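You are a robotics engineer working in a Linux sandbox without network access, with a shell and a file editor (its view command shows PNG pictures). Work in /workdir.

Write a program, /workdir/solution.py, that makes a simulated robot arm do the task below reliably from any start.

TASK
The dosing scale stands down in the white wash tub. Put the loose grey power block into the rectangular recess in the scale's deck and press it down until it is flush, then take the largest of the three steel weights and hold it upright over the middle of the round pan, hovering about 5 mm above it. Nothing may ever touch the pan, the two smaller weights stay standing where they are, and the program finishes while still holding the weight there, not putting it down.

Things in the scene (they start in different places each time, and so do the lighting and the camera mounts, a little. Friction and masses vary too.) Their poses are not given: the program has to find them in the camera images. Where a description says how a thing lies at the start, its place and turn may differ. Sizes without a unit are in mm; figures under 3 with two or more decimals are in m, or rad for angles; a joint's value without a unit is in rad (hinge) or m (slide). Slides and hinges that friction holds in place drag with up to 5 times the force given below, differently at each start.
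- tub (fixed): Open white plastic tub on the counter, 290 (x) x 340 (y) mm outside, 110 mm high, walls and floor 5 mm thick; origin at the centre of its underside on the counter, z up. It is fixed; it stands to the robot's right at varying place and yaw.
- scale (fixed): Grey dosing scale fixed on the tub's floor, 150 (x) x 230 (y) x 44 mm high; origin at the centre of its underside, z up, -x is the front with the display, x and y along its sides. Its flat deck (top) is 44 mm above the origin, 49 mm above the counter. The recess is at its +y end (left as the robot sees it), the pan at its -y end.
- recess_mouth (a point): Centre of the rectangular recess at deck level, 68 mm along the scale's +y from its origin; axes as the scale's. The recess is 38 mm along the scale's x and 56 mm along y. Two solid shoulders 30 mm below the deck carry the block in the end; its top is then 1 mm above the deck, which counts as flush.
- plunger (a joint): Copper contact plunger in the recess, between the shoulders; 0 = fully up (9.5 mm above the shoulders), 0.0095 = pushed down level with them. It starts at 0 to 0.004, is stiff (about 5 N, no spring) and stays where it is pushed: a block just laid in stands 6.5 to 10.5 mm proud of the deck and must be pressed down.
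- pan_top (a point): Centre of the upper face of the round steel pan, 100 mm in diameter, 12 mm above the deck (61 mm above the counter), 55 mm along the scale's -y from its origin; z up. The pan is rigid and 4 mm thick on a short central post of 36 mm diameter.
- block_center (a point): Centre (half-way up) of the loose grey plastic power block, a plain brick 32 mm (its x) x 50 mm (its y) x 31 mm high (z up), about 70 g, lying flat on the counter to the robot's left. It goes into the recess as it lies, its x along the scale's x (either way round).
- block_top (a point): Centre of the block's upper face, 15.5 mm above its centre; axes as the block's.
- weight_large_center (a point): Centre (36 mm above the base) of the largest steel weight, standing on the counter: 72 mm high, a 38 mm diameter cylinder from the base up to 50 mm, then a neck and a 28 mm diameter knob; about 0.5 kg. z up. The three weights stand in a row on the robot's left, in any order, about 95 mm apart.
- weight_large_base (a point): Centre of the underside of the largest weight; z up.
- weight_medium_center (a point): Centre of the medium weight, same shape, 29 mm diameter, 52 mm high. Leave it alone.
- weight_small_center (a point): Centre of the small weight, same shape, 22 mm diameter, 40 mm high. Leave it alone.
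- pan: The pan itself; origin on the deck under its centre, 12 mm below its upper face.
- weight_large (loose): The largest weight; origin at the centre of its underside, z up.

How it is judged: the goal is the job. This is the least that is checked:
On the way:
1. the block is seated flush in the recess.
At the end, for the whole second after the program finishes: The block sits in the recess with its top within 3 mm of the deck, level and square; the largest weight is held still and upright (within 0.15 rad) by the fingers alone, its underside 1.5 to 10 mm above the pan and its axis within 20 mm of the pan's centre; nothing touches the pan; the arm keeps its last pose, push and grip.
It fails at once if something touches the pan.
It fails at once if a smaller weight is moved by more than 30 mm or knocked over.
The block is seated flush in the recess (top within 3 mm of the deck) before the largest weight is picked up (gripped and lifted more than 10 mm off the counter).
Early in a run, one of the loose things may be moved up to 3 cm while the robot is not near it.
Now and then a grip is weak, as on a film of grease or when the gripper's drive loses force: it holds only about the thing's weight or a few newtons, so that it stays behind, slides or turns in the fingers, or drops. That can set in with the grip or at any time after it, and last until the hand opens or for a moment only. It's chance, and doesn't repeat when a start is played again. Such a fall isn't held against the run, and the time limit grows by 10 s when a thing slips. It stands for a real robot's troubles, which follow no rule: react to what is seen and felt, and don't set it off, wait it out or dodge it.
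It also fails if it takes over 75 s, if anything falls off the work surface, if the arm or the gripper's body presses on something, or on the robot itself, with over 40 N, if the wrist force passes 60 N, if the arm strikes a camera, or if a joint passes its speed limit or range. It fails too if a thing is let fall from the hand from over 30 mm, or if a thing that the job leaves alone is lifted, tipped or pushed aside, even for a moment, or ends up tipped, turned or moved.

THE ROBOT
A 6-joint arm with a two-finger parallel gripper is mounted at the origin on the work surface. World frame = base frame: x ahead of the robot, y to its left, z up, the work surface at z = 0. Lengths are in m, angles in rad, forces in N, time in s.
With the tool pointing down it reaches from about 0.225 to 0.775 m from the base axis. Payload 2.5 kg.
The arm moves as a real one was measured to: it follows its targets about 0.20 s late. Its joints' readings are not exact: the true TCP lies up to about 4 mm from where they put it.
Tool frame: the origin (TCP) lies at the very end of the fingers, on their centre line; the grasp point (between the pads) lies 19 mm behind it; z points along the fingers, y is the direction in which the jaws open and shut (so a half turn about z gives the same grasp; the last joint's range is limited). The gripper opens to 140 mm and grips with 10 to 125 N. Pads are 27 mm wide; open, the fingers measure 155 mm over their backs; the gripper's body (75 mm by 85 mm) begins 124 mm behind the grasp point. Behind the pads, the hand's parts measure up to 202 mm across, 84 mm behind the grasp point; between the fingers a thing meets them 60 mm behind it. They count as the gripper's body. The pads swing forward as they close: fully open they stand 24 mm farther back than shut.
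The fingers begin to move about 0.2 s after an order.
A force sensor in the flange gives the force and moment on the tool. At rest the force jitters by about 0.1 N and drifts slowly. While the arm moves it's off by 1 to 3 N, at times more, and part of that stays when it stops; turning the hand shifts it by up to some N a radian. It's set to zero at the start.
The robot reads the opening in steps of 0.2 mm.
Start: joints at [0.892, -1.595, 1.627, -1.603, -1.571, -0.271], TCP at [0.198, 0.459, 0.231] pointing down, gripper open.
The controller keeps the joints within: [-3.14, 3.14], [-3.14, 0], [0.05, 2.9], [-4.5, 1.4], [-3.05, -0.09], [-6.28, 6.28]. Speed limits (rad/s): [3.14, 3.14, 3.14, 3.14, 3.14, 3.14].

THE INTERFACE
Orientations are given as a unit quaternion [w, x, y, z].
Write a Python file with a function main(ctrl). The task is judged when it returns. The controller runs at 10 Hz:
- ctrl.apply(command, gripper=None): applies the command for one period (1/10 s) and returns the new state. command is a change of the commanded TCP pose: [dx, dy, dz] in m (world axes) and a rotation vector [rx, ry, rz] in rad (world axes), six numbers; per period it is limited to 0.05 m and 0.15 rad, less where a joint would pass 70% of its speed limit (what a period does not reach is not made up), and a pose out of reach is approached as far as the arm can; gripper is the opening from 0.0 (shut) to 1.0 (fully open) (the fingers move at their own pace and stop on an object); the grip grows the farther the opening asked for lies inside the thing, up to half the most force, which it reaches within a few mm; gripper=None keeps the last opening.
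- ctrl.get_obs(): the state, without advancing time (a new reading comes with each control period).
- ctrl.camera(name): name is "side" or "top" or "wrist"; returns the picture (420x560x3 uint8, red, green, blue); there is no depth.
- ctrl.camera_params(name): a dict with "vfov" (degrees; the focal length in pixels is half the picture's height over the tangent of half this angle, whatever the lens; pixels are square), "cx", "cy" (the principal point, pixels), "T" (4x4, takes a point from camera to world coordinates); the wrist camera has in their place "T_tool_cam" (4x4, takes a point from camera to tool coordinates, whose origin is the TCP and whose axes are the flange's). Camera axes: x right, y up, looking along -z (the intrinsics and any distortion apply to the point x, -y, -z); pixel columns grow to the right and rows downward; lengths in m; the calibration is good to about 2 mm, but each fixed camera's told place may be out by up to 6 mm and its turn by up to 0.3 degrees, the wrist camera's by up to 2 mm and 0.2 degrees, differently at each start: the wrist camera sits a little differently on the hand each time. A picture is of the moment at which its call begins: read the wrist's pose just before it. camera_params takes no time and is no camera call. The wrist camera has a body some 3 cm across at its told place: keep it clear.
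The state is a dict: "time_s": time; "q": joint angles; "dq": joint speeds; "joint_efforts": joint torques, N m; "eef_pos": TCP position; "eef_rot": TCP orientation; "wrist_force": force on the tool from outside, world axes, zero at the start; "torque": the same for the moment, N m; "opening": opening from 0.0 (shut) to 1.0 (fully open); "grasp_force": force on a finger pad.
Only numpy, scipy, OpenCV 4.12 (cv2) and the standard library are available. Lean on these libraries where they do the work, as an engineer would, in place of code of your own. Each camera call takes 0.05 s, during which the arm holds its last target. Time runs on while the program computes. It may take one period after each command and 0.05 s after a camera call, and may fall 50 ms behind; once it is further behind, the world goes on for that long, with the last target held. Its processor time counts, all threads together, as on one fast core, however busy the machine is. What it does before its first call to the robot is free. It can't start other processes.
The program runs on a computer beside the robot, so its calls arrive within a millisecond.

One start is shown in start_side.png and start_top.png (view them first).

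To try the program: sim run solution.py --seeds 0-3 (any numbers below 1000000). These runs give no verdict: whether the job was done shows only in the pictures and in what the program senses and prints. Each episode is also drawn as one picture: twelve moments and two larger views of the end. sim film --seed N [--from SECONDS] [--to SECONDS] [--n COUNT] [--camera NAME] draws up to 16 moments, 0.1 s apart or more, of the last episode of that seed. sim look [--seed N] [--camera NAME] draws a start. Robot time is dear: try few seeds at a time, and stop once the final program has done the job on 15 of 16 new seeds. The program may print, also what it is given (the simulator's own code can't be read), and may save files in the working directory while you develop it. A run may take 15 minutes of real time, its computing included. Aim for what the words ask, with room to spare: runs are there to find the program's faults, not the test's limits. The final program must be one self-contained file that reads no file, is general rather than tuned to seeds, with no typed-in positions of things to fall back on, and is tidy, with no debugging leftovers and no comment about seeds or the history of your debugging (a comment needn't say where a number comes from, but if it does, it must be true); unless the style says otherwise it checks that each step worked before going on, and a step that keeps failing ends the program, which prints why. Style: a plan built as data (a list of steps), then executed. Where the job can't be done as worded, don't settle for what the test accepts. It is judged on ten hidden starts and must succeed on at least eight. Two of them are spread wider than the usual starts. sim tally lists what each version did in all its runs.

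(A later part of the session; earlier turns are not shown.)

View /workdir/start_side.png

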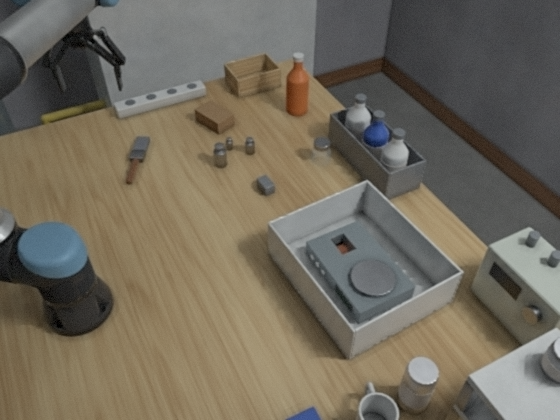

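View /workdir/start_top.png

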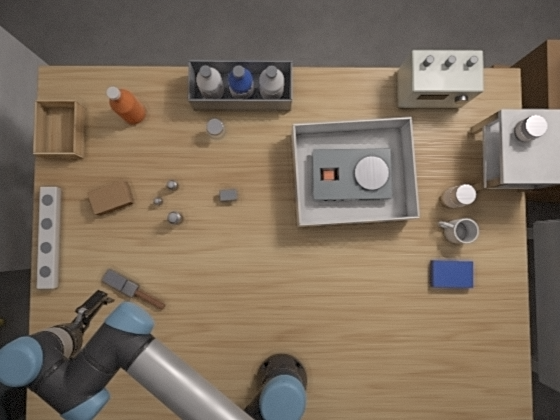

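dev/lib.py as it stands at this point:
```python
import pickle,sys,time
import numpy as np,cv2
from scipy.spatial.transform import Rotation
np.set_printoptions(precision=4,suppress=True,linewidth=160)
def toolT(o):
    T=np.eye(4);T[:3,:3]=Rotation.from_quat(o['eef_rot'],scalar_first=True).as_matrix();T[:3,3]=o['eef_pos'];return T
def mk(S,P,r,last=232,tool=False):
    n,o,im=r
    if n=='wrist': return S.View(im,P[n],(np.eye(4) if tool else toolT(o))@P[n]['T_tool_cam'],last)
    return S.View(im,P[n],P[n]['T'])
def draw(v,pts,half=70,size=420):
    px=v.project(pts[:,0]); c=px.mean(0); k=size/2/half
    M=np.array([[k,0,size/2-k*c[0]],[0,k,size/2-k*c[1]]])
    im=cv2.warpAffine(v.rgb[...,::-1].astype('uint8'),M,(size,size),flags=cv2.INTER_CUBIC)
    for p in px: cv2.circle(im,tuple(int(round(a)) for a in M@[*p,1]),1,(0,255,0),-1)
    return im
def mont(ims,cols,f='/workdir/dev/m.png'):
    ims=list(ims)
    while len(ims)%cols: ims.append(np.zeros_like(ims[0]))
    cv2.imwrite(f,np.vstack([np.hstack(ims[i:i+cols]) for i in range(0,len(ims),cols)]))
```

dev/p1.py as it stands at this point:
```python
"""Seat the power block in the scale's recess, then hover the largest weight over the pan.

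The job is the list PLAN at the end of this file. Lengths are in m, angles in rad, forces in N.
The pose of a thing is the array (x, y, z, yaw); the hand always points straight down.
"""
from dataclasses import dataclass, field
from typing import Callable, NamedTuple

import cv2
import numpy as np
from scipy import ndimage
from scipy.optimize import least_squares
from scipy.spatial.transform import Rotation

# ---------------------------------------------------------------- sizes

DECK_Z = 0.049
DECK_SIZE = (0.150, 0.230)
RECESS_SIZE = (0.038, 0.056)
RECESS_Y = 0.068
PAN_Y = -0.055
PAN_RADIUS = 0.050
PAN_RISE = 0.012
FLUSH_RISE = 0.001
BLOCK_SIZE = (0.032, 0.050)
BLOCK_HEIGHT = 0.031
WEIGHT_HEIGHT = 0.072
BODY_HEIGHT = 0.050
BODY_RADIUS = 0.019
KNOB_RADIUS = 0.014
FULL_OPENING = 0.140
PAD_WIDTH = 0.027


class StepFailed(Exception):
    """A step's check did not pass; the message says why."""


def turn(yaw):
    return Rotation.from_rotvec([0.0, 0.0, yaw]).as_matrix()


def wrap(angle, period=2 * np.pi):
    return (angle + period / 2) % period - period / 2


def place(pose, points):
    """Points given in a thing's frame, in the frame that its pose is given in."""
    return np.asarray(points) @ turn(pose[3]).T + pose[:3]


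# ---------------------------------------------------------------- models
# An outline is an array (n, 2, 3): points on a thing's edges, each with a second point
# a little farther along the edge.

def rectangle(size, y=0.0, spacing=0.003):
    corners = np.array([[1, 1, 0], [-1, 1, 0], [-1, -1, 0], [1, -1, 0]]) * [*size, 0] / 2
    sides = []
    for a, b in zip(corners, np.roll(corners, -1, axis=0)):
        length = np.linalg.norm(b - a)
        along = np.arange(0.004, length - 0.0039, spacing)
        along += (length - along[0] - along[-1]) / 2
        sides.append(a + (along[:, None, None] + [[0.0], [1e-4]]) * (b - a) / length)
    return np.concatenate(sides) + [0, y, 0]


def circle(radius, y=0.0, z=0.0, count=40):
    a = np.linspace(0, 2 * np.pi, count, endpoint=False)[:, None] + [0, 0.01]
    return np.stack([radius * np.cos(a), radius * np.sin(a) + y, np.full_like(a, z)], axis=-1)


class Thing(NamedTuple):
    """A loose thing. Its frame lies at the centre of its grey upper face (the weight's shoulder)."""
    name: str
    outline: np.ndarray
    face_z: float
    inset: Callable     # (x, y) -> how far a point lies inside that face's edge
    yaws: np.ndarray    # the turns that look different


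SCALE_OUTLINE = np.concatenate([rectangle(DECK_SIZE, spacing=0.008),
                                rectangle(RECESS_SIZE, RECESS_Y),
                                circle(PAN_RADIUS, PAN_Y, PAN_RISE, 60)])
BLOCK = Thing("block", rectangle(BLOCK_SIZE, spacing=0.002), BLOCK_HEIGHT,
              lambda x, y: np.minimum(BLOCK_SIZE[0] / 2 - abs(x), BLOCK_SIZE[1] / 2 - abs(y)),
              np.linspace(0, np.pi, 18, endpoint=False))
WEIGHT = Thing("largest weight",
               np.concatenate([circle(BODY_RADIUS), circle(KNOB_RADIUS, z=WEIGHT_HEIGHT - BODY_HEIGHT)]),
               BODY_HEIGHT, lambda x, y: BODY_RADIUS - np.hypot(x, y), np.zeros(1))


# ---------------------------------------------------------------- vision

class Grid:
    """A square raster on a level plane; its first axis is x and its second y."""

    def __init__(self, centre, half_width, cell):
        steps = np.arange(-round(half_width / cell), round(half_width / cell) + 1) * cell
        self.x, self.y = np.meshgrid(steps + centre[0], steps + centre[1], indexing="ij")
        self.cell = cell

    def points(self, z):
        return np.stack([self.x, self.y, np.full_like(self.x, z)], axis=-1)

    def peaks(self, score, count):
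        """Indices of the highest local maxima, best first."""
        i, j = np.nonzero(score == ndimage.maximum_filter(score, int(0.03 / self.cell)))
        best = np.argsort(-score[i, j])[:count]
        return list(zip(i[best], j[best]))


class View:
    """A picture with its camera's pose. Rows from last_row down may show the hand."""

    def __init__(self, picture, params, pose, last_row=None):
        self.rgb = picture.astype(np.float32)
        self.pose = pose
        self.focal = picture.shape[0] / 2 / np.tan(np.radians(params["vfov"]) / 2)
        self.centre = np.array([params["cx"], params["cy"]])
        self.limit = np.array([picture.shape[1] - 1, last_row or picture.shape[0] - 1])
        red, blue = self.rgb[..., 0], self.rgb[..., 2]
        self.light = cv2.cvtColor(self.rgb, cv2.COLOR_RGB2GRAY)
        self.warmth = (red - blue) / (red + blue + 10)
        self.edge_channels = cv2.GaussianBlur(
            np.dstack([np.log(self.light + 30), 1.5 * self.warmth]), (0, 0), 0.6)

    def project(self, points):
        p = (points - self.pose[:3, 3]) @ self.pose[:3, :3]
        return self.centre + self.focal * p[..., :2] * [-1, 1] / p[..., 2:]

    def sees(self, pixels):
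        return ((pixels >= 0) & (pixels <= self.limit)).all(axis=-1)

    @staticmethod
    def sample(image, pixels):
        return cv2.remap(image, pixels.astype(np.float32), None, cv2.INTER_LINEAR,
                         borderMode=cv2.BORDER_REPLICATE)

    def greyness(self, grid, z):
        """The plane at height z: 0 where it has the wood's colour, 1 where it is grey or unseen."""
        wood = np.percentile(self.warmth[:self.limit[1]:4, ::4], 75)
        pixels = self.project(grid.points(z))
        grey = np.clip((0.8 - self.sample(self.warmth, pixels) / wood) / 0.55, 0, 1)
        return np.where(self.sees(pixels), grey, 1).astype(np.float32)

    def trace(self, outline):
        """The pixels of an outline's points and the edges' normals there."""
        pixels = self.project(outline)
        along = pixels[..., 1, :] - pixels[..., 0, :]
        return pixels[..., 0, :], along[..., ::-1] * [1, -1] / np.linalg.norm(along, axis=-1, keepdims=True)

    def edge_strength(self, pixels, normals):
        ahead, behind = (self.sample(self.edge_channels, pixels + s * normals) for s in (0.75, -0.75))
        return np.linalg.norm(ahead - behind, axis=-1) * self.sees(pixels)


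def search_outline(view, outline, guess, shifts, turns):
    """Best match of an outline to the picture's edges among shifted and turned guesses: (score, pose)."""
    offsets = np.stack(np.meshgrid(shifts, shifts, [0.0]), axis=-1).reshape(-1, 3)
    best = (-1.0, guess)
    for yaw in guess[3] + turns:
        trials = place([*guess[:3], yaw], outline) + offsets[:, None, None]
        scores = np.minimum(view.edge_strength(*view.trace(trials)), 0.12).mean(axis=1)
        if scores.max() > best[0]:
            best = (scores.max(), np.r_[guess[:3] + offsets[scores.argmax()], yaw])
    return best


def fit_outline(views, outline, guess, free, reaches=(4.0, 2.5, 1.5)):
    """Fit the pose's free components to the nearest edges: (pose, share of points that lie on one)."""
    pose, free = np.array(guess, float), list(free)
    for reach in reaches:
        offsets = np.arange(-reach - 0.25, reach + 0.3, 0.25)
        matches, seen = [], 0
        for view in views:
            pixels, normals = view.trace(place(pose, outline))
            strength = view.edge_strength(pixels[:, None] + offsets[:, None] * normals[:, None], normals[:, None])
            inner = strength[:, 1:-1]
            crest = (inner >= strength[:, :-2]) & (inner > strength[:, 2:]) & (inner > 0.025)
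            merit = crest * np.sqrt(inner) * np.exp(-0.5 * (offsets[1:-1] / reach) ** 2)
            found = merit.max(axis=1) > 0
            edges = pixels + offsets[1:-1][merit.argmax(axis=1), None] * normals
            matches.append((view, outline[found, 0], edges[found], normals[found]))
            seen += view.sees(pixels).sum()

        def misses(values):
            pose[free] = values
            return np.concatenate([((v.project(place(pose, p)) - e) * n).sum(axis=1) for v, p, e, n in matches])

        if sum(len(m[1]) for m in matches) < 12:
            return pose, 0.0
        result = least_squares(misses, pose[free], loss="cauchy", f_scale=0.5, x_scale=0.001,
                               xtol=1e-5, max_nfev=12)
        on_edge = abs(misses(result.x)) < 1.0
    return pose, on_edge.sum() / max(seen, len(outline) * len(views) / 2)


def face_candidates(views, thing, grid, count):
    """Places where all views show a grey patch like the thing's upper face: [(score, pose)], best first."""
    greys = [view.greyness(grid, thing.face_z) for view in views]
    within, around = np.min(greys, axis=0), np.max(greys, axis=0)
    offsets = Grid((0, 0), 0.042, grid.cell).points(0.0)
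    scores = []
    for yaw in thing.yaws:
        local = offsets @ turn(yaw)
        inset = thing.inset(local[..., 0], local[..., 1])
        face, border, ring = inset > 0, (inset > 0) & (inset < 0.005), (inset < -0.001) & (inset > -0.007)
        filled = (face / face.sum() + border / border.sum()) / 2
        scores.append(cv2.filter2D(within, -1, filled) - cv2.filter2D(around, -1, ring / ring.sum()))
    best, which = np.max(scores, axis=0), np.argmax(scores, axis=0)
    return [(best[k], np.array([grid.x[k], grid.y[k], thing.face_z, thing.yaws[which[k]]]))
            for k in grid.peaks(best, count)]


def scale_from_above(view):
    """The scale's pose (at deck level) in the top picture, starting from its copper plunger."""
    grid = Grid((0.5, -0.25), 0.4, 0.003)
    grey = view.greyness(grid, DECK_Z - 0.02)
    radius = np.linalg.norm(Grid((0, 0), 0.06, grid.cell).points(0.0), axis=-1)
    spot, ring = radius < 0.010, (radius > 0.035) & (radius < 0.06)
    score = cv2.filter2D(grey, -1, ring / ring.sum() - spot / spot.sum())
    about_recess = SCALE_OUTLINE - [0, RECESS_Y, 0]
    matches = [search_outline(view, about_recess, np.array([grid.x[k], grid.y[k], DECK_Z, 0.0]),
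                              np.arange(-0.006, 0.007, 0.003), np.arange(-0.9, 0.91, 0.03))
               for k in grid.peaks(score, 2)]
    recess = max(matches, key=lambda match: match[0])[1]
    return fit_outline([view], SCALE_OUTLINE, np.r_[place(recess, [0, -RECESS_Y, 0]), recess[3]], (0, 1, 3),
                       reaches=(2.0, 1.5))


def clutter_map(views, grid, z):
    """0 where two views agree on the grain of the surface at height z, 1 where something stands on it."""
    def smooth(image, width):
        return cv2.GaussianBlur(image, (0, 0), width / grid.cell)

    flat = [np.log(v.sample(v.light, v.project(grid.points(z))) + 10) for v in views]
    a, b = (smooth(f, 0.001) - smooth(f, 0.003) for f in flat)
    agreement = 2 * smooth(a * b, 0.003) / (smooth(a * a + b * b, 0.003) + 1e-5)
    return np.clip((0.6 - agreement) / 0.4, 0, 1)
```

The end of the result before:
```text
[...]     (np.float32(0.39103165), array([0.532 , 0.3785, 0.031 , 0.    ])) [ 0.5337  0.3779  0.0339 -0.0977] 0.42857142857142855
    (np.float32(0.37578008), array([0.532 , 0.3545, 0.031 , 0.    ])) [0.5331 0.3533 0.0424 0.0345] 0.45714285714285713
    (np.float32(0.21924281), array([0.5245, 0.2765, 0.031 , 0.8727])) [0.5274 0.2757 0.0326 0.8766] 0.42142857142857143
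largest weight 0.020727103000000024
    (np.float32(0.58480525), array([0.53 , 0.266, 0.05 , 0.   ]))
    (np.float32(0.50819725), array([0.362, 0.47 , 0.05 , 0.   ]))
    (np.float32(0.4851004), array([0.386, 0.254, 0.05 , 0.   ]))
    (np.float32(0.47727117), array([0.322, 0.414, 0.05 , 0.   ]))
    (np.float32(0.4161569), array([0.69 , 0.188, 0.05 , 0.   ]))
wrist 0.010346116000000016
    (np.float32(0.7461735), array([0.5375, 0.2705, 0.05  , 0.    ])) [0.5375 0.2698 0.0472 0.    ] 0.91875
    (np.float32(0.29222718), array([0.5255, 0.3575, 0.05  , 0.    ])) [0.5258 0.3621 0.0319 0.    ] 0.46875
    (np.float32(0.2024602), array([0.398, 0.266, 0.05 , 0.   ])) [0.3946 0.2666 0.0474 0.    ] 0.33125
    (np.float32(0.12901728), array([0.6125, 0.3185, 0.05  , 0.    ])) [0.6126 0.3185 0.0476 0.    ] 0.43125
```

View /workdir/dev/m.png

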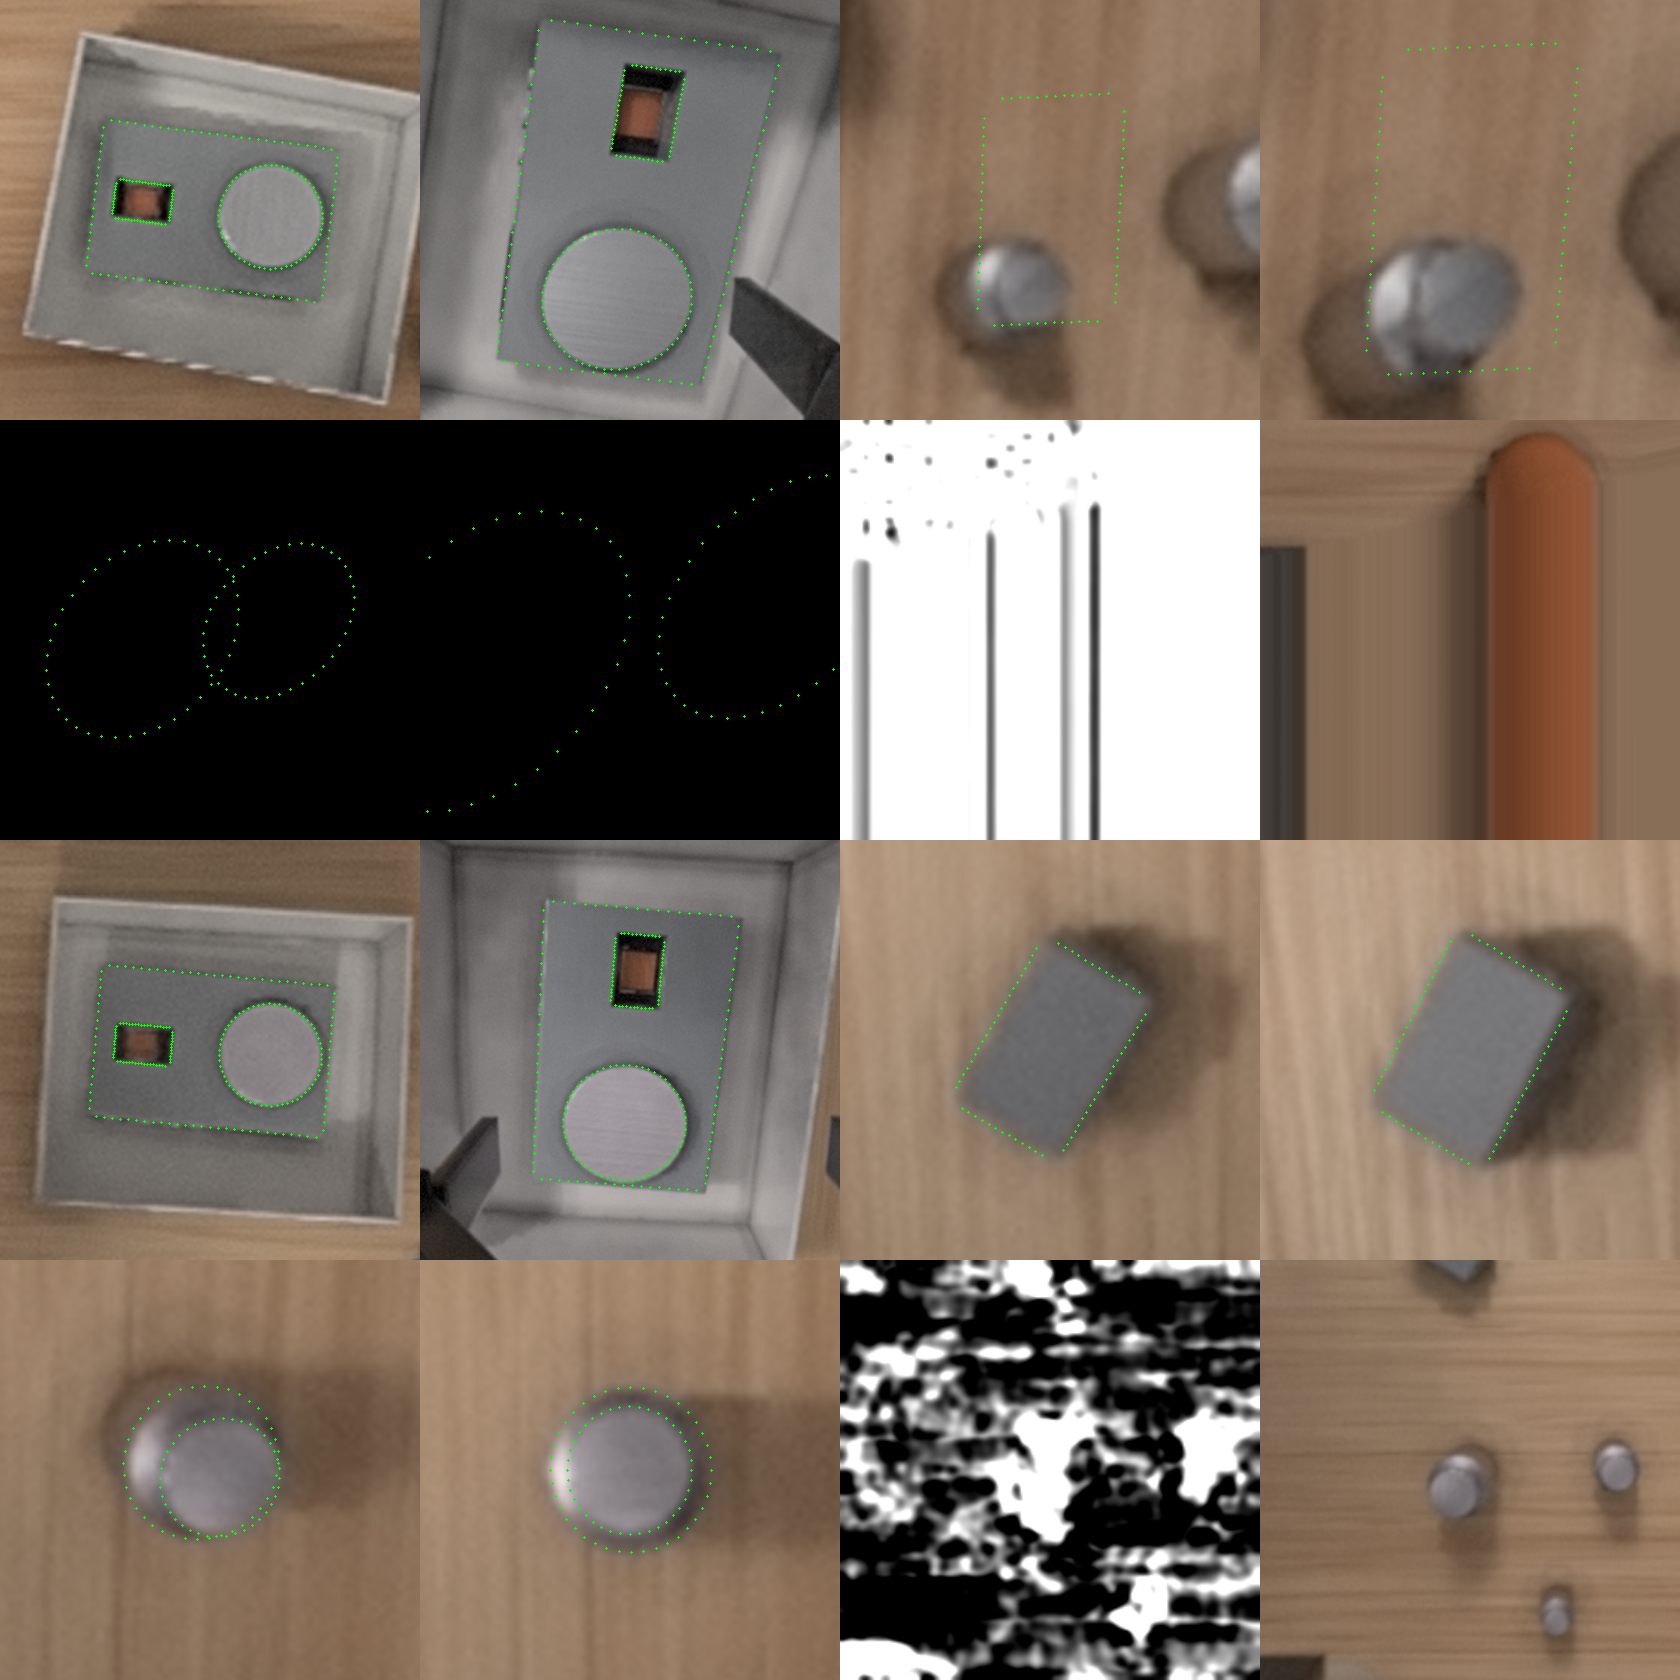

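```bash
cd /workdir/dev; cat > p2.py <<'E'


# ---------------------------------------------------------------- the arm

PERIOD = 0.1
TRAVEL_Z = 0.16
LOOK_Z = 0.13
REACH = 0.77
CLEAR_ROWS = 228        # wrist picture rows above the fingertips
# Tool axes in the hand's frame, which has z up and the jaws along its x.
DOWN = np.array([[0.0, 1.0, 0.0], [1.0, 0.0, 0.0], [0.0, 0.0, -1.0]])


class Arm:
    def __init__(self, ctrl):
        self.ctrl = ctrl
        self.state = ctrl.get_obs()
        self.target = self.pose
        self.gap_order = FULL_OPENING
        self.wrist = ctrl.camera_params("wrist")
        self.camera_in_hand = np.array(self.wrist["T_tool_cam"])
        self.camera_in_hand[:3] = DOWN @ self.camera_in_hand[:3]

    @property
    def hand_axes(self):
        return Rotation.from_quat(self.state["eef_rot"], scalar_first=True).as_matrix() @ DOWN.T

    @property
    def pose(self):
        axes = self.hand_axes
        return np.r_[self.state["eef_pos"], np.arctan2(axes[1, 0], axes[0, 0])]

    @property
    def gap(self):
        return self.state["opening"] * FULL_OPENING

    @property
    def lift_force(self):
        return self.state["wrist_force"][2]

    def step(self, target=None):
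        """One control period towards the target pose."""
        change = np.zeros(4) if target is None else target - self.target
        self.target = self.target + change
        self.state = self.ctrl.apply(np.r_[change[:3], 0, 0, change[3]], self.gap_order / FULL_OPENING)

    def step_to_height(self, z):
        self.step(np.r_[self.target[:2], z, self.target[3]])

    def settle(self, tolerance=0.0003):
        for _ in range(10):
            if np.linalg.norm(self.pose[:3] - self.target[:3]) < tolerance and abs(self.state["dq"]).max() < 0.02:
                return
            self.step()

    def path(self, goal, speed):
        """Targets, one per period, on a straight line to the goal with a smooth start and stop."""
        change = np.asarray(goal, float) - self.target
        distance = np.linalg.norm(change[:3])
        seconds = max(distance / speed, abs(change[3]) / 0.9, np.sqrt(distance / 0.25), PERIOD)
        u = np.linspace(0, 1, int(np.ceil(seconds / PERIOD)) + 1)[1:, None]
        return self.target + change * u * u * (3 - 2 * u)

    def move(self, goal, speed=0.3):
        for target in self.path(goal, speed):
            self.step(target)

    def move_to_height(self, z, speed=0.3):
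        self.move([*self.target[:2], z, self.target[3]], speed)

    def travel(self, goal):
        """Rise clear of everything, cross over, and stop at the goal."""
        if self.target[2] < goal[2] - 0.005:
            self.move_to_height(goal[2])
        self.move(goal)
        self.settle()

    def lower(self, z, speed, force):
        """Go down to z unless something pushes back with that force; returns whether it did."""
        unloaded = self.lift_force
        count = max(1, int(np.ceil((self.target[2] - z) / speed / PERIOD)))
        for height in [*np.linspace(self.target[2], z, count + 1)[1:], z, z, z]:
            self.step_to_height(height)
            if self.lift_force - unloaded > force:
                self.step_to_height(self.pose[2])
                return True
        return False

    def set_gap(self, gap):
        """Order a gap between the pads and wait for the fingers to stop."""
        self.gap_order = gap
        for count in range(12):
            before = self.gap
            self.step()
            if abs(self.gap - gap) < 0.001 or count >= 3 and abs(self.gap - before) < 0.0003:
                return

    def fixed_view(self, name):
        params = self.ctrl.camera_params(name)
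        return View(self.ctrl.camera(name), params, np.array(params["T"]))

    def wrist_view(self):
        self.state = self.ctrl.get_obs()
        hand = np.eye(4)
        hand[:3, :3], hand[:3, 3] = self.hand_axes, self.state["eef_pos"]
        return View(self.ctrl.camera("wrist"), self.wrist, hand @ self.camera_in_hand, CLEAR_ROWS)

    def hand_view(self):
        """The wrist picture, in the hand's frame."""
        return View(self.ctrl.camera("wrist"), self.wrist, self.camera_in_hand)

    def pose_to_look_at(self, point, z, yaw=0.0):
        """The hand pose at height z that puts the wrist camera straight above the point."""
        return np.r_[point[:2] - (turn(yaw) @ self.camera_in_hand[:3, 3])[:2], z, yaw]


# ---------------------------------------------------------------- the steps

FINGER_PLAY = 0.008
BLOCK_GRIP_DEPTH = 0.014
WEIGHT_GRIP_DEPTH = 0.055
HOVER_GAP = 0.005


@dataclass
class Job:
    """What the steps have found out so far."""
    arm: Arm
    scale: np.ndarray = None
    hints: dict = field(default_factory=dict)
    found: np.ndarray = None
    grips: list = None
    width: float = None
    in_hand: np.ndarray = None
    deck_z: float = None
    hang: float = None

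    def on_scale(self, y, z, yaw):
        return np.r_[place(self.scale, [0, y, 0])[:2], z, yaw]


def check(condition, complaint):
    if not condition:
        raise StepFailed(complaint)


def survey(job):
    view = job.arm.fixed_view("top")
    job.scale, match = scale_from_above(view)
    print('scale', job.scale, match)  #DBG
    check(match > 0.55, "the scale is not to be seen from above")
    for thing in (BLOCK, WEIGHT):
        candidates = face_candidates([view], thing, Grid((0.5, 0.22), 0.33, 0.0025), 10)
        job.hints[thing.name] = [pose[:2] for _, pose in candidates if np.hypot(*pose[:2]) < REACH + 0.03][:4]
        print(thing.name, [(round(float(s), 2), p[:2].round(3)) for s, p in candidates[:4]])  #DBG


def locate(job, thing):
    """Visit the likely places and measure the thing in a stereo pair of wrist pictures."""
    arm, hints = job.arm, job.hints[thing.name]
    for hint in list(hints):
        views = []
        for side in (-0.03, 0.03):
            goal = arm.pose_to_look_at(hint + [side, 0], LOOK_Z)
            arm.travel(goal)
            views.append(arm.wrist_view())
        free = range(4) if thing is BLOCK else range(3)
        for score, guess in face_candidates(views, thing, Grid(hint, 0.1, 0.0015), 2):
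            pose, match = fit_outline(views, thing.outline, guess, free)
            print('  cand', score, pose, match)  #DBG
            if score > 0.5 and match > 0.6 and abs(pose[2] - thing.face_z) < 0.008:
                job.found = pose
                hints[0] = pose[:2]
                return views
        hints.pop(0)
    raise StepFailed(f"the {thing.name} is not to be found")


def rank_grips(views, pose, floor_z, grips):
    """Sort grips (yaw, width, handicap) by how much clutter lies where the fingers would go."""
    grid = Grid(pose, 0.08, 0.001)
    clutter = clutter_map(views, grid, floor_z)
    offsets = grid.points(0.0) - [*pose[:2], 0]

    def cost(grip):
        yaw, width, handicap = grip
        local = abs(offsets @ turn(yaw))
        beyond = local[..., 0] - width / 2
        stake = (beyond > 0.005) * (local[..., 1] < PAD_WIDTH / 2 + 0.005) * np.exp(-(beyond / 0.03) ** 2)
        return (clutter * stake).sum() / stake.sum() + handicap

    print('  grips', [(round(g[0], 2), round(cost(g), 2)) for g in grips])  #DBG
    return sorted(grips, key=cost)


def find_block(job):
    job.arm.gap_order = 0.07
    views = locate(job, BLOCK)
    yaw = job.found[3]
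    job.grips = rank_grips(views, job.found, job.found[2] - BLOCK_HEIGHT,
                           [(wrap(yaw, np.pi), BLOCK_SIZE[0], 0.0),
                            (wrap(yaw + np.pi / 2, np.pi), BLOCK_SIZE[1], 0.2)])


def close_on(job, top_z, depth):
    """Straddle the thing just found with the best grip, fingertips that far below its top, and grip it."""
    arm = job.arm
    yaw, job.width, _ = job.grips[0]
    arm.gap_order = job.width + 2 * FINGER_PLAY
    arm.move([*job.found[:2], max(min(arm.target[2], 0.09), top_z + 0.015), yaw])
    arm.move_to_height(top_z + 0.008)
    arm.settle(0.001)
    check(not arm.lower(top_z - depth, 0.04, 6.0), "a finger met something on the way down")
    arm.set_gap(0.01)
    print('  gap', arm.gap, arm.state['grasp_force'])  #DBG
    check(abs(arm.gap - job.width) < 0.003, f"the fingers closed to {arm.gap * 1000:.0f} mm")


def pick_block(job):
    arm = job.arm
    close_on(job, job.found[2], BLOCK_GRIP_DEPTH)
    arm.hand_view()  #DBG
    arm.move_to_height(arm.target[2] + 0.02)
    arm.settle(0.001)
    across = 0.0 if job.width == BLOCK_SIZE[0] else np.pi / 2
    job.in_hand, match = fit_outline([arm.hand_view()], BLOCK.outline, [0, 0, BLOCK_GRIP_DEPTH, across], (0, 1))
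    print('  in hand', job.in_hand, match)  #DBG


def measure_scale(job):
    arm = job.arm
    yaw = wrap(job.scale[3] - job.in_hand[3], np.pi)
    arm.travel(arm.pose_to_look_at(place(job.scale, [0, 0.035, 0]), TRAVEL_Z, yaw))
    view = arm.wrist_view()
    _, guess = search_outline(view, SCALE_OUTLINE, job.scale, np.arange(-0.02, 0.021, 0.002),
                              np.array([-0.02, 0, 0.02]))
    pose, match = fit_outline([view], SCALE_OUTLINE, guess, range(4))
    print('  scale', pose, match)  #DBG
    check(match > 0.55 and abs(pose[2] - DECK_Z) < 0.01, "the scale does not match its picture")
    job.scale = pose


def insert_block(job):
    arm = job.arm
    yaw = wrap(job.scale[3] - job.in_hand[3], np.pi)
    below = BLOCK_HEIGHT - BLOCK_GRIP_DEPTH
    goal = job.on_scale(RECESS_Y, job.scale[2] + below + 0.006, yaw)
    goal[:2] -= (turn(yaw) @ job.in_hand[:3])[:2]
    arm.move([*goal[:2], TRAVEL_Z - 0.02, yaw])
    arm.move(goal)
    arm.settle()
    arm.hand_view()  #DBG
    check(not arm.lower(job.scale[2] + 0.004, 0.015, 4.0), "the block caught on the recess's rim")
    check(arm.lower(job.scale[2] - 0.006, 0.005, 3.0), "the fingers did not meet the deck")
    arm.step(); arm.step()
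    job.deck_z = arm.pose[2]
    print('  deck', job.deck_z)  #DBG
    arm.move_to_height(job.deck_z + 0.001)
    arm.set_gap(job.width + 0.01)
    arm.move_to_height(job.deck_z + 0.02)
    arm.hand_view()  #DBG


def press_block(job):
    arm = job.arm
    arm.set_gap(0.0)
    arm.move(job.on_scale(RECESS_Y, job.deck_z + 0.013, arm.target[3]) - np.r_[turn(arm.target[3])[:2, 0] * job.in_hand[0], 0, 0])
    arm.settle()
    arm.lower(job.deck_z - 0.003, 0.005, 28.0)
    arm.step(); arm.step(); arm.step()
    print('  pressed', arm.pose[2] - job.deck_z)  #DBG
    job.deck_z = arm.pose[2] - FLUSH_RISE
    arm.move_to_height(TRAVEL_Z)
    arm.wrist_view()  #DBG


def find_weight(job):
    arm = job.arm
    arm.move(arm.pose_to_look_at(job.hints[WEIGHT.name][0] - [0.03, 0], TRAVEL_Z - 0.01))
    views = locate(job, WEIGHT)
    job.grips = rank_grips(views, job.found, job.found[2] - BODY_HEIGHT,
                           [(yaw, 2 * BODY_RADIUS, 0.05 * abs(yaw)) for yaw in np.radians(np.arange(-75, 91, 15))])


def pick_weight(job):
    arm = job.arm
    top_z = job.found[2] + WEIGHT_HEIGHT - BODY_HEIGHT
    arm.move([*job.found[:2], top_z + 0.02, job.grips[0][0]])
    arm.move_to_height(top_z + 0.006)
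    arm.settle()
    check(arm.lower(top_z - 0.007, 0.005, 3.0), "the fingers did not meet the weight's knob")
    arm.step(); arm.step()
    top_z = arm.pose[2]
    print('  knob', top_z)  #DBG
    arm.move_to_height(top_z + 0.004)
    arm.set_gap(0.054)
    close_on(job, top_z, WEIGHT_GRIP_DEPTH)
    job.hang = arm.pose[2] - (top_z - WEIGHT_HEIGHT)
    arm.hand_view()  #DBG
    arm.move_to_height(arm.target[2] + 0.015)
    arm.settle(0.001)
    arm.hand_view()  #DBG


def hover_weight(job):
    arm = job.arm
    arm.travel(job.on_scale(PAN_Y, TRAVEL_Z, arm.target[3]))
    arm.hand_view()  #DBG
    arm.move_to_height(job.deck_z + PAN_RISE + HOVER_GAP + job.hang, 0.1)
    arm.settle()
    arm.hand_view()  #DBG
    arm.fixed_view('side')  #DBG


def main(ctrl):
    job = Job(Arm(ctrl))
    for f in (survey, find_block, pick_block, measure_scale, insert_block, press_block, find_weight, pick_weight, hover_weight):
        print(f.__name__, job.arm.state['time_s'])
        f(job)
E
cat > rec.py <<'E'


import pickle as _pk, os as _os
np.set_printoptions(precision=4,suppress=True,linewidth=200,legacy='1.25')
_main=main
class _Rec:
    def __init__(s,c): s.c=c; s.rec=[]; s.log=[]
    def apply(s,cmd,gripper=None):
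        o=s.c.apply(cmd,gripper); s.log.append(dict(o,cmd=np.array(cmd),g=gripper)); return o
    def get_obs(s): return s.c.get_obs()
    def camera_params(s,n): return s.c.camera_params(n)
    def camera(s,n):
        o=s.c.get_obs(); im=s.c.camera(n); s.rec.append((n,o,im)); return im
def main(ctrl):
    r=_Rec(ctrl); P={n:ctrl.camera_params(n) for n in ('side','top','wrist')}
    name='run_%s_%s'%(TAG,_os.urandom(3).hex()); print('REC',name)
    try: _main(r)
    finally: _pk.dump((P,r.rec,r.log),open('/workdir/data/%s.pkl'%name,'wb'))
E
cat > go.sh <<'E'
#!/bin/bash
# usage: go.sh TAG SEEDS
cd /workdir
cat dev/p1.py dev/p2.py > dev/S.py
(cat dev/S.py; echo "TAG='$1'"; cat dev/rec.py $3) > dev/run.py
sim run dev/run.py --seeds $2 | tee dev/out_$1.txt
E
chmod +x go.sh; ./go.sh a 0
```

```text
seed 0: stopped at 11.24 s: the program stopped with an error, or used up its computing time (11.24 s, 0.29 s of it while the program computed)
  peaks (forces smoothed over 0.04 s; joint_speed as a share of its limit): {'wrist_N': 1.15, 'joint_speed': 0.38}
  printed:
    Traceback (most recent call last):
      File "/workdir/dev/run.py", line 576, in main
        try: _main(r)
             ~~~~~^^^
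      File "/workdir/dev/run.py", line 558, in main
        f(job)
        ~^^^^^
      File "/workdir/dev/run.py", line 437, in find_block
        views = locate(job, BLOCK)
      File "/workdir/dev/run.py", line 415, in locate
        raise StepFailed(f"the {thing.name} is not to be found")
    program.StepFailed: the block is not to be found
    REC run_a_3ca099
    survey 0.0
    scale [ 0.5192 -0.1546  0.049  -0.131 ] 0.8894230769230769
    block [(0.7, array([0.535, 0.198])), (0.59, array([0.828, 0.48 ])), (0.54, array([0.702, 0.202])), (0.53, array([0.34 , 0.397]))]
    largest weight [(0.69, array([0.482, 0.422])), (0.57, array([0.82 , 0.475])), (0.53, array([0.538, 0.192])), (0.5, array([0.38 , 0.448]))]
    find_block 0.0
      cand 0.19784902 [0.4343 1.7185 0.0299 1.5777] 0.0
      cand 0.19784902 [0.4414 0.6048 0.0362 1.539 ] 0.0
      cand 0.43321943 [0.6939 0.1973 0.046  0.0198] 0.44285714285714284
      cand 0.19784902 [0.5989 0.0761 0.0277 1.5637] 0.0
      cand 0.47742748 [0.3676 0.4521 0.0164 2.5936] 0.5
      cand 0.45484832 [0.3424 0.3938 0.0159 1.0008] 0.6642857142857143
      cand 0.47219902 [0.3738 0.448  0.0165 2.5906] 0.5
      cand 0.4487297 [0.3458 0.4055 0.0314 2.5712] 0.4714285714285714
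seed 0 drawn, picture: /workdir/pics/film_9_0.png
1 run
```

```bash
cd /workdir/dev; cat > show.py <<'E'
from lib import *
import glob
f=glob.glob('/workdir/data/*%s*'%sys.argv[1])[0]
P,rec,log=pickle.load(open(f,'rb'))
idx=[int(a) for a in sys.argv[2:]] or range(len(rec))
ims=[]
for i in idx:
    n,o,im=rec[i]; im=np.ascontiguousarray(im[...,::-1]); cv2.putText(im,'%d t=%.1f %s'%(i,o['time_s'],np.round(o['eef_pos'],3)),(4,14),0,.5,(0,255,255)); ims.append(im)
mont(ims,3)
E
python3 show.py 3ca099 0 1 2
```

View /workdir/dev/m.png

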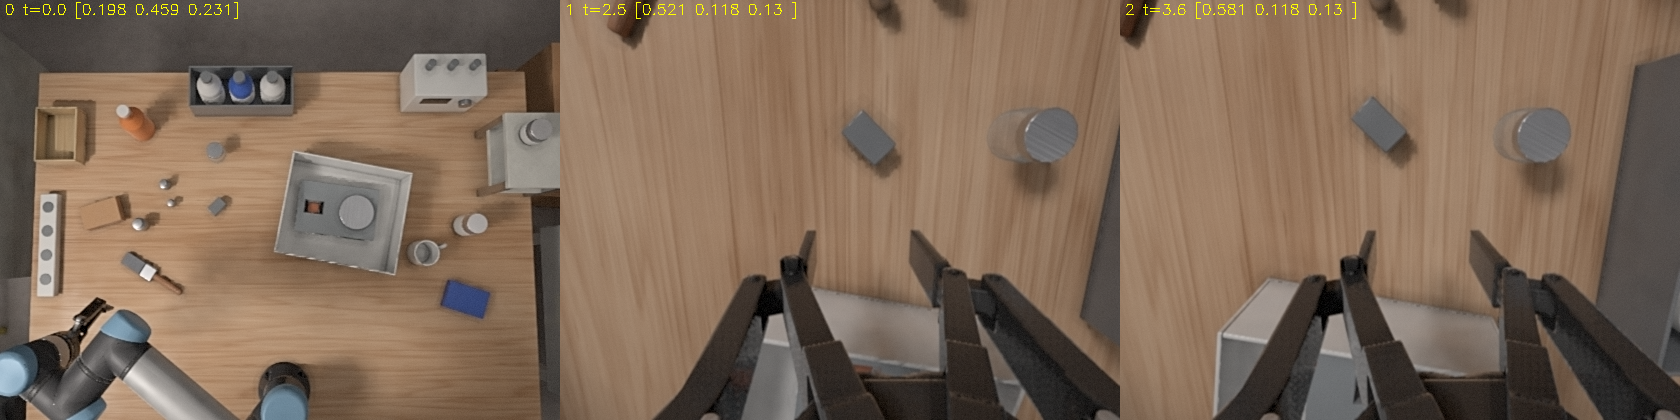

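```bash
cd /workdir/dev; python3 - <<'E'
s=open('p1.py').read()
s=s.replace('''0 where it has the wood's colour, 1 where it is grey or unseen."""''','''1 where it is grey, 0 where it has the wood's colour or is out of view."""''')
s=s.replace("np.where(self.sees(pixels), grey, 1).astype(np.float32)","(grey * self.sees(pixels)).astype(np.float32)")
open('p1.py','w').write(s)
s=open('p2.py').read()
a=s.index("    for hint in list(hints):"); b=s.index("def rank_grips")
s=s[:a]+'''    free = range(4) if thing is BLOCK else range(3)
    for hint in list(hints):
        views = []
        for side in (-0.03, 0.03, -0.03):  # the third look is for a thing moved between the first two
            arm.travel(arm.pose_to_look_at(hint + [side, 0], LOOK_Z))
            views = [*views[-1:], arm.wrist_view()]
            if len(views) < 2:
                continue
            for score, guess in face_candidates(views, thing, Grid(hint, 0.1, 0.0015), 2):
                pose, match = fit_outline(views, thing.outline, guess, free)
                print('  cand', score, pose, match)  #DBG
                if score > 0.5 and match > 0.6 and abs(pose[2] - thing.face_z) < 0.008:
                    job.found = pose
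                    hints[0] = pose[:2]
                    return views
        hints.pop(0)
    raise StepFailed(f"the {thing.name} is not to be found")


'''+s[b:]
s=s.replace("    arm.settle(0.001)\n    check(not arm.lower(top_z - depth","    arm.settle(0.001)\n    arm.hand_view()  #DBG\n    check(not arm.lower(top_z - depth")
open('p2.py','w').write(s)
E
./go.sh a 0
```

```text
seed 0: stopped at 7.76 s: the program stopped with an error, or used up its computing time (7.76 s, 0.21 s of it while the program computed)
  peaks (forces smoothed over 0.04 s; joint_speed as a share of its limit): {'wrist_N': 7.66, 'joint_speed': 0.38}
  printed:
    Traceback (most recent call last):
      File "/workdir/dev/run.py", line 578, in main
        try: _main(r)
             ~~~~~^^^
      File "/workdir/dev/run.py", line 560, in main
        f(job)
        ~^^^^^
      File "/workdir/dev/run.py", line 462, in pick_block
        close_on(job, job.found[2], BLOCK_GRIP_DEPTH)
        ~~~~~~~~^^^^^^^^^^^^^^^^^^^^^^^^^^^^^^^^^^^^^
      File "/workdir/dev/run.py", line 457, in close_on
        check(abs(arm.gap - job.width) < 0.003, f"the fingers closed to {arm.gap * 1000:.0f} mm")
        ~~~~~^^^^^^^^^^^^^^^^^^^^^^^^^^^^^^^^^^^^^^^^^^^^^^^^^^^^^^^^^^^^^^^^^^^^^^^^^^^^^^^^^^^^
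      File "/workdir/dev/run.py", line 383, in check
        raise StepFailed(complaint)
    program.StepFailed: the fingers closed to 29 mm
    REC run_a_7c882f
    survey 0.0
    scale [ 0.5192 -0.1546  0.049  -0.131 ] 0.8894230769230769
    block [(0.7, array([0.535, 0.198])), (0.59, array([0.828, 0.48 ])), (0.54, array([0.702, 0.202])), (0.53, array([0.34 , 0.397]))]
    largest weight [(0.69, array([0.482, 0.422])), (0.57, array([0.82 , 0.475])), (0.53, array([0.538, 0.192])), (0.5, array([0.38 , 0.448]))]
    find_block 0.0
      cand 0.16104993 [0.5431 0.2085 0.0361 0.7967] 0.5142857142857142
      cand 1.6653345e-16 [0.5317 0.1321 0.0173 2.9679] 0.20714285714285716
      cand 0.87929285 [0.5425 0.2091 0.0314 0.7949] 0.9642857142857143
      grips [(0.79, 0.22), (-0.78, 0.37)]
    pick_block 4.5583
      gap 0.028656 63.527634143829346
seed 0 drawn, picture: /workdir/pics/film_10_0.png
1 run
```

```bash
cd /workdir/dev; cat > lg.py <<'E'
from lib import *
import glob
f=glob.glob('/workdir/data/*%s*'%sys.argv[1])[0]
P,rec,log=pickle.load(open(f,'rb'))
z=rec[0][1]['eef_pos'][2]
for o in log:
    z+=o['cmd'][2]
    if float(sys.argv[2])<=o['time_s']<=float(sys.argv[3]): print('%.2f'%o['time_s'],np.round(o['eef_pos']*1000,2),'zc %.2f'%(z*1000),np.round(o['wrist_force'],1),np.round(o['torque'],2),'gap %.1f/%.0f F %.1f'%(o['opening']*140,o['g']*140,o['grasp_force']))
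E
python3 lg.py 7c882f 5.5 9
sed -i 's/check(abs(arm.gap - job.width) < 0.003/check(abs(arm.gap - job.width + 0.002) < 0.004/' p2.py; ./go.sh a 0
```

```text
5.51 [539.73 196.78  95.44] zc 90.00 [-9.1 -3.4  0.1] [-0.04  0.27  0.01] gap 48.0/48 F 0.0
5.61 [541.29 203.71  92.12] zc 84.74 [-9.1 -3.   0.5] [-0.07  0.29 -0.  ] gap 48.0/48 F 0.0
5.71 [542.15 207.07  87.95] zc 72.20 [-8.9 -4.3  1.1] [-0.1  0.3 -0. ] gap 48.0/48 F 0.0
5.81 [542.59 208.41  79.89] zc 57.23 [-9.1 -3.6  0.8] [-0.12  0.31 -0.01] gap 48.0/48 F 0.0
5.91 [542.72 208.92  68.24] zc 44.69 [-9.3 -4.3  0.5] [-0.15  0.31 -0.01] gap 48.0/48 F 0.0
6.01 [542.64 209.07  55.93] zc 39.43 [-9.4 -3.5 -0.1] [-0.12  0.31 -0.01] gap 48.0/48 F 0.0
6.11 [542.44 209.06  46.82] zc 39.43 [-9.4 -3.9 -0.3] [-0.13  0.31 -0.01] gap 48.0/48 F 0.0
6.21 [542.44 209.1   42.29] zc 39.43 [-9.5 -4.3 -0.1] [-0.15  0.31 -0.01] gap 48.0/48 F 0.0
6.31 [542.46 209.15  40.5 ] zc 39.43 [-9.7 -4.1 -0.1] [-0.14  0.31 -0.01] gap 48.0/48 F 0.0
6.41 [542.45 209.14  39.79] zc 39.43 [-9.3 -4.   0.2] [-0.15  0.31 -0.01] gap 48.0/48 F 0.0
6.56 [542.52 209.14  39.37] zc 35.77 [-9.6 -4.3  0.3] [-0.14  0.31 -0.02] gap 48.0/48 F 0.0
6.66 [542.58 209.15  37.69] zc 32.10 [-9.2 -3.8  0.6] [-0.14  0.32 -0.02] gap 48.0/48 F 0.0
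6.76 [542.55 209.16  34.77] zc 28.43 [-9.7 -4.   0.5] [-0.14  0.32 -0.01] gap 48.0/48 F 0.0
6.86 [542.57 209.14  31.44] zc 24.77 [-9.6 -4.   0.4] [-0.14  0.32 -0.  ] gap 48.0/48 F 0.0
6.96 [542.52 209.11  27.86] zc 21.10 [-9.7 -4.2  0.4] [-0.15  0.33 -0.01] gap 48.0/48 F 0.0
7.06 [542.5  209.11  24.2 ] zc 17.43 [-9.6 -4.1  0.4] [-0.14  0.32 -0.  ] gap 48.0/48 F 0.0
7.16 [542.49 209.12  20.76] zc 17.43 [-9.3 -3.7  0.6] [-0.15  0.31 -0.02] gap 48.0/48 F 0.0
7.26 [542.42 209.13  18.73] zc 17.43 [-9.4 -3.9 -0.1] [-0.13  0.31 -0.01] gap 48.0/48 F 0.0
7.36 [542.45 209.12  17.91] zc 17.43 [-9.2 -4.2 -0. ] [-0.13  0.31 -0.01] gap 48.0/48 F 0.0
7.46 [542.46 209.15  17.59] zc 17.43 [-9.5 -4.1  0.2] [-0.14  0.3  -0.01] gap 48.0/10 F 0.0
7.56 [542.46 209.15  17.47] zc 17.43 [-9.1 -4.2  0.1] [-0.15  0.3  -0.01] gap 48.0/10 F 0.0
7.66 [542.82 209.13  17.86] zc 17.43 [-8.7 -3.6  3. ] [-0.09  0.2  -0.01] gap 28.7/10 F 63.0
7.76 [542.9  209.18  17.97] zc 17.43 [-9.5 -4.   5.5] [-0.19  0.49 -0.01] gap 28.7/10 F 63.5
seed 0: ran (38.66 s, 0.31 s of it while the program computed)
  peaks (forces smoothed over 0.04 s; joint_speed as a share of its limit): {'wrist_N': 38.11, 'joint_speed': 0.45}
  printed:
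    REC run_a_e42cea
    survey 0.0
    scale [ 0.5192 -0.1546  0.049  -0.131 ] 0.8894230769230769
    block [(0.7, array([0.535, 0.198])), (0.59, array([0.828, 0.48 ])), (0.54, array([0.702, 0.202])), (0.53, array([0.34 , 0.397]))]
    largest weight [(0.69, array([0.482, 0.422])), (0.57, array([0.82 , 0.475])), (0.53, array([0.538, 0.192])), (0.5, array([0.38 , 0.448]))]
    find_block 0.0
      cand 0.1606859 [0.5433 0.2084 0.0368 0.7991] 0.5285714285714286
      cand 1.6653345e-16 [0.5313 0.1247 0.0329 0.0034] 0.34782608695652173
      cand 0.878624 [0.5425 0.2091 0.0318 0.7965] 0.9285714285714286
      grips [(0.8, 0.21), (-0.77, 0.36)]
    pick_block 4.6583
      gap 0.028656 63.600558042526245
      in hand [-0.0006 -0.0002  0.014   0.    ] 0.7428571428571429
    measure_scale 8.5083
      scale [ 0.5187 -0.1584  0.0494 -0.1329] 0.8523489932885906
    insert_block 11.1583
      deck 0.051450380614759574
    press_block 16.2583
      pressed 0.0008081765871327598
    find_weight 21.5083
      cand 0.8462674 [0.48   0.4178 0.0478 0.    ] 0.85
      grips [(-1.31, 0.19), (-1.05, 0.22), (-0.79, 0.29), (-0.52, 0.33), (-0.26, 0.36), (0.0, 0.38), (0.26, 0.37), (0.52, 0.39), (0.79, 0.38), (1.05, 0.32), (1.31, 0.26), (1.57, 0.24)]
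    pick_weight 24.8083
      knob 0.07458491080311619
      gap 0.035024 62.653089498917325
    hover_weight 32.3583
seed 0 drawn, picture: /workdir/pics/film_11_0.png
1 run
```

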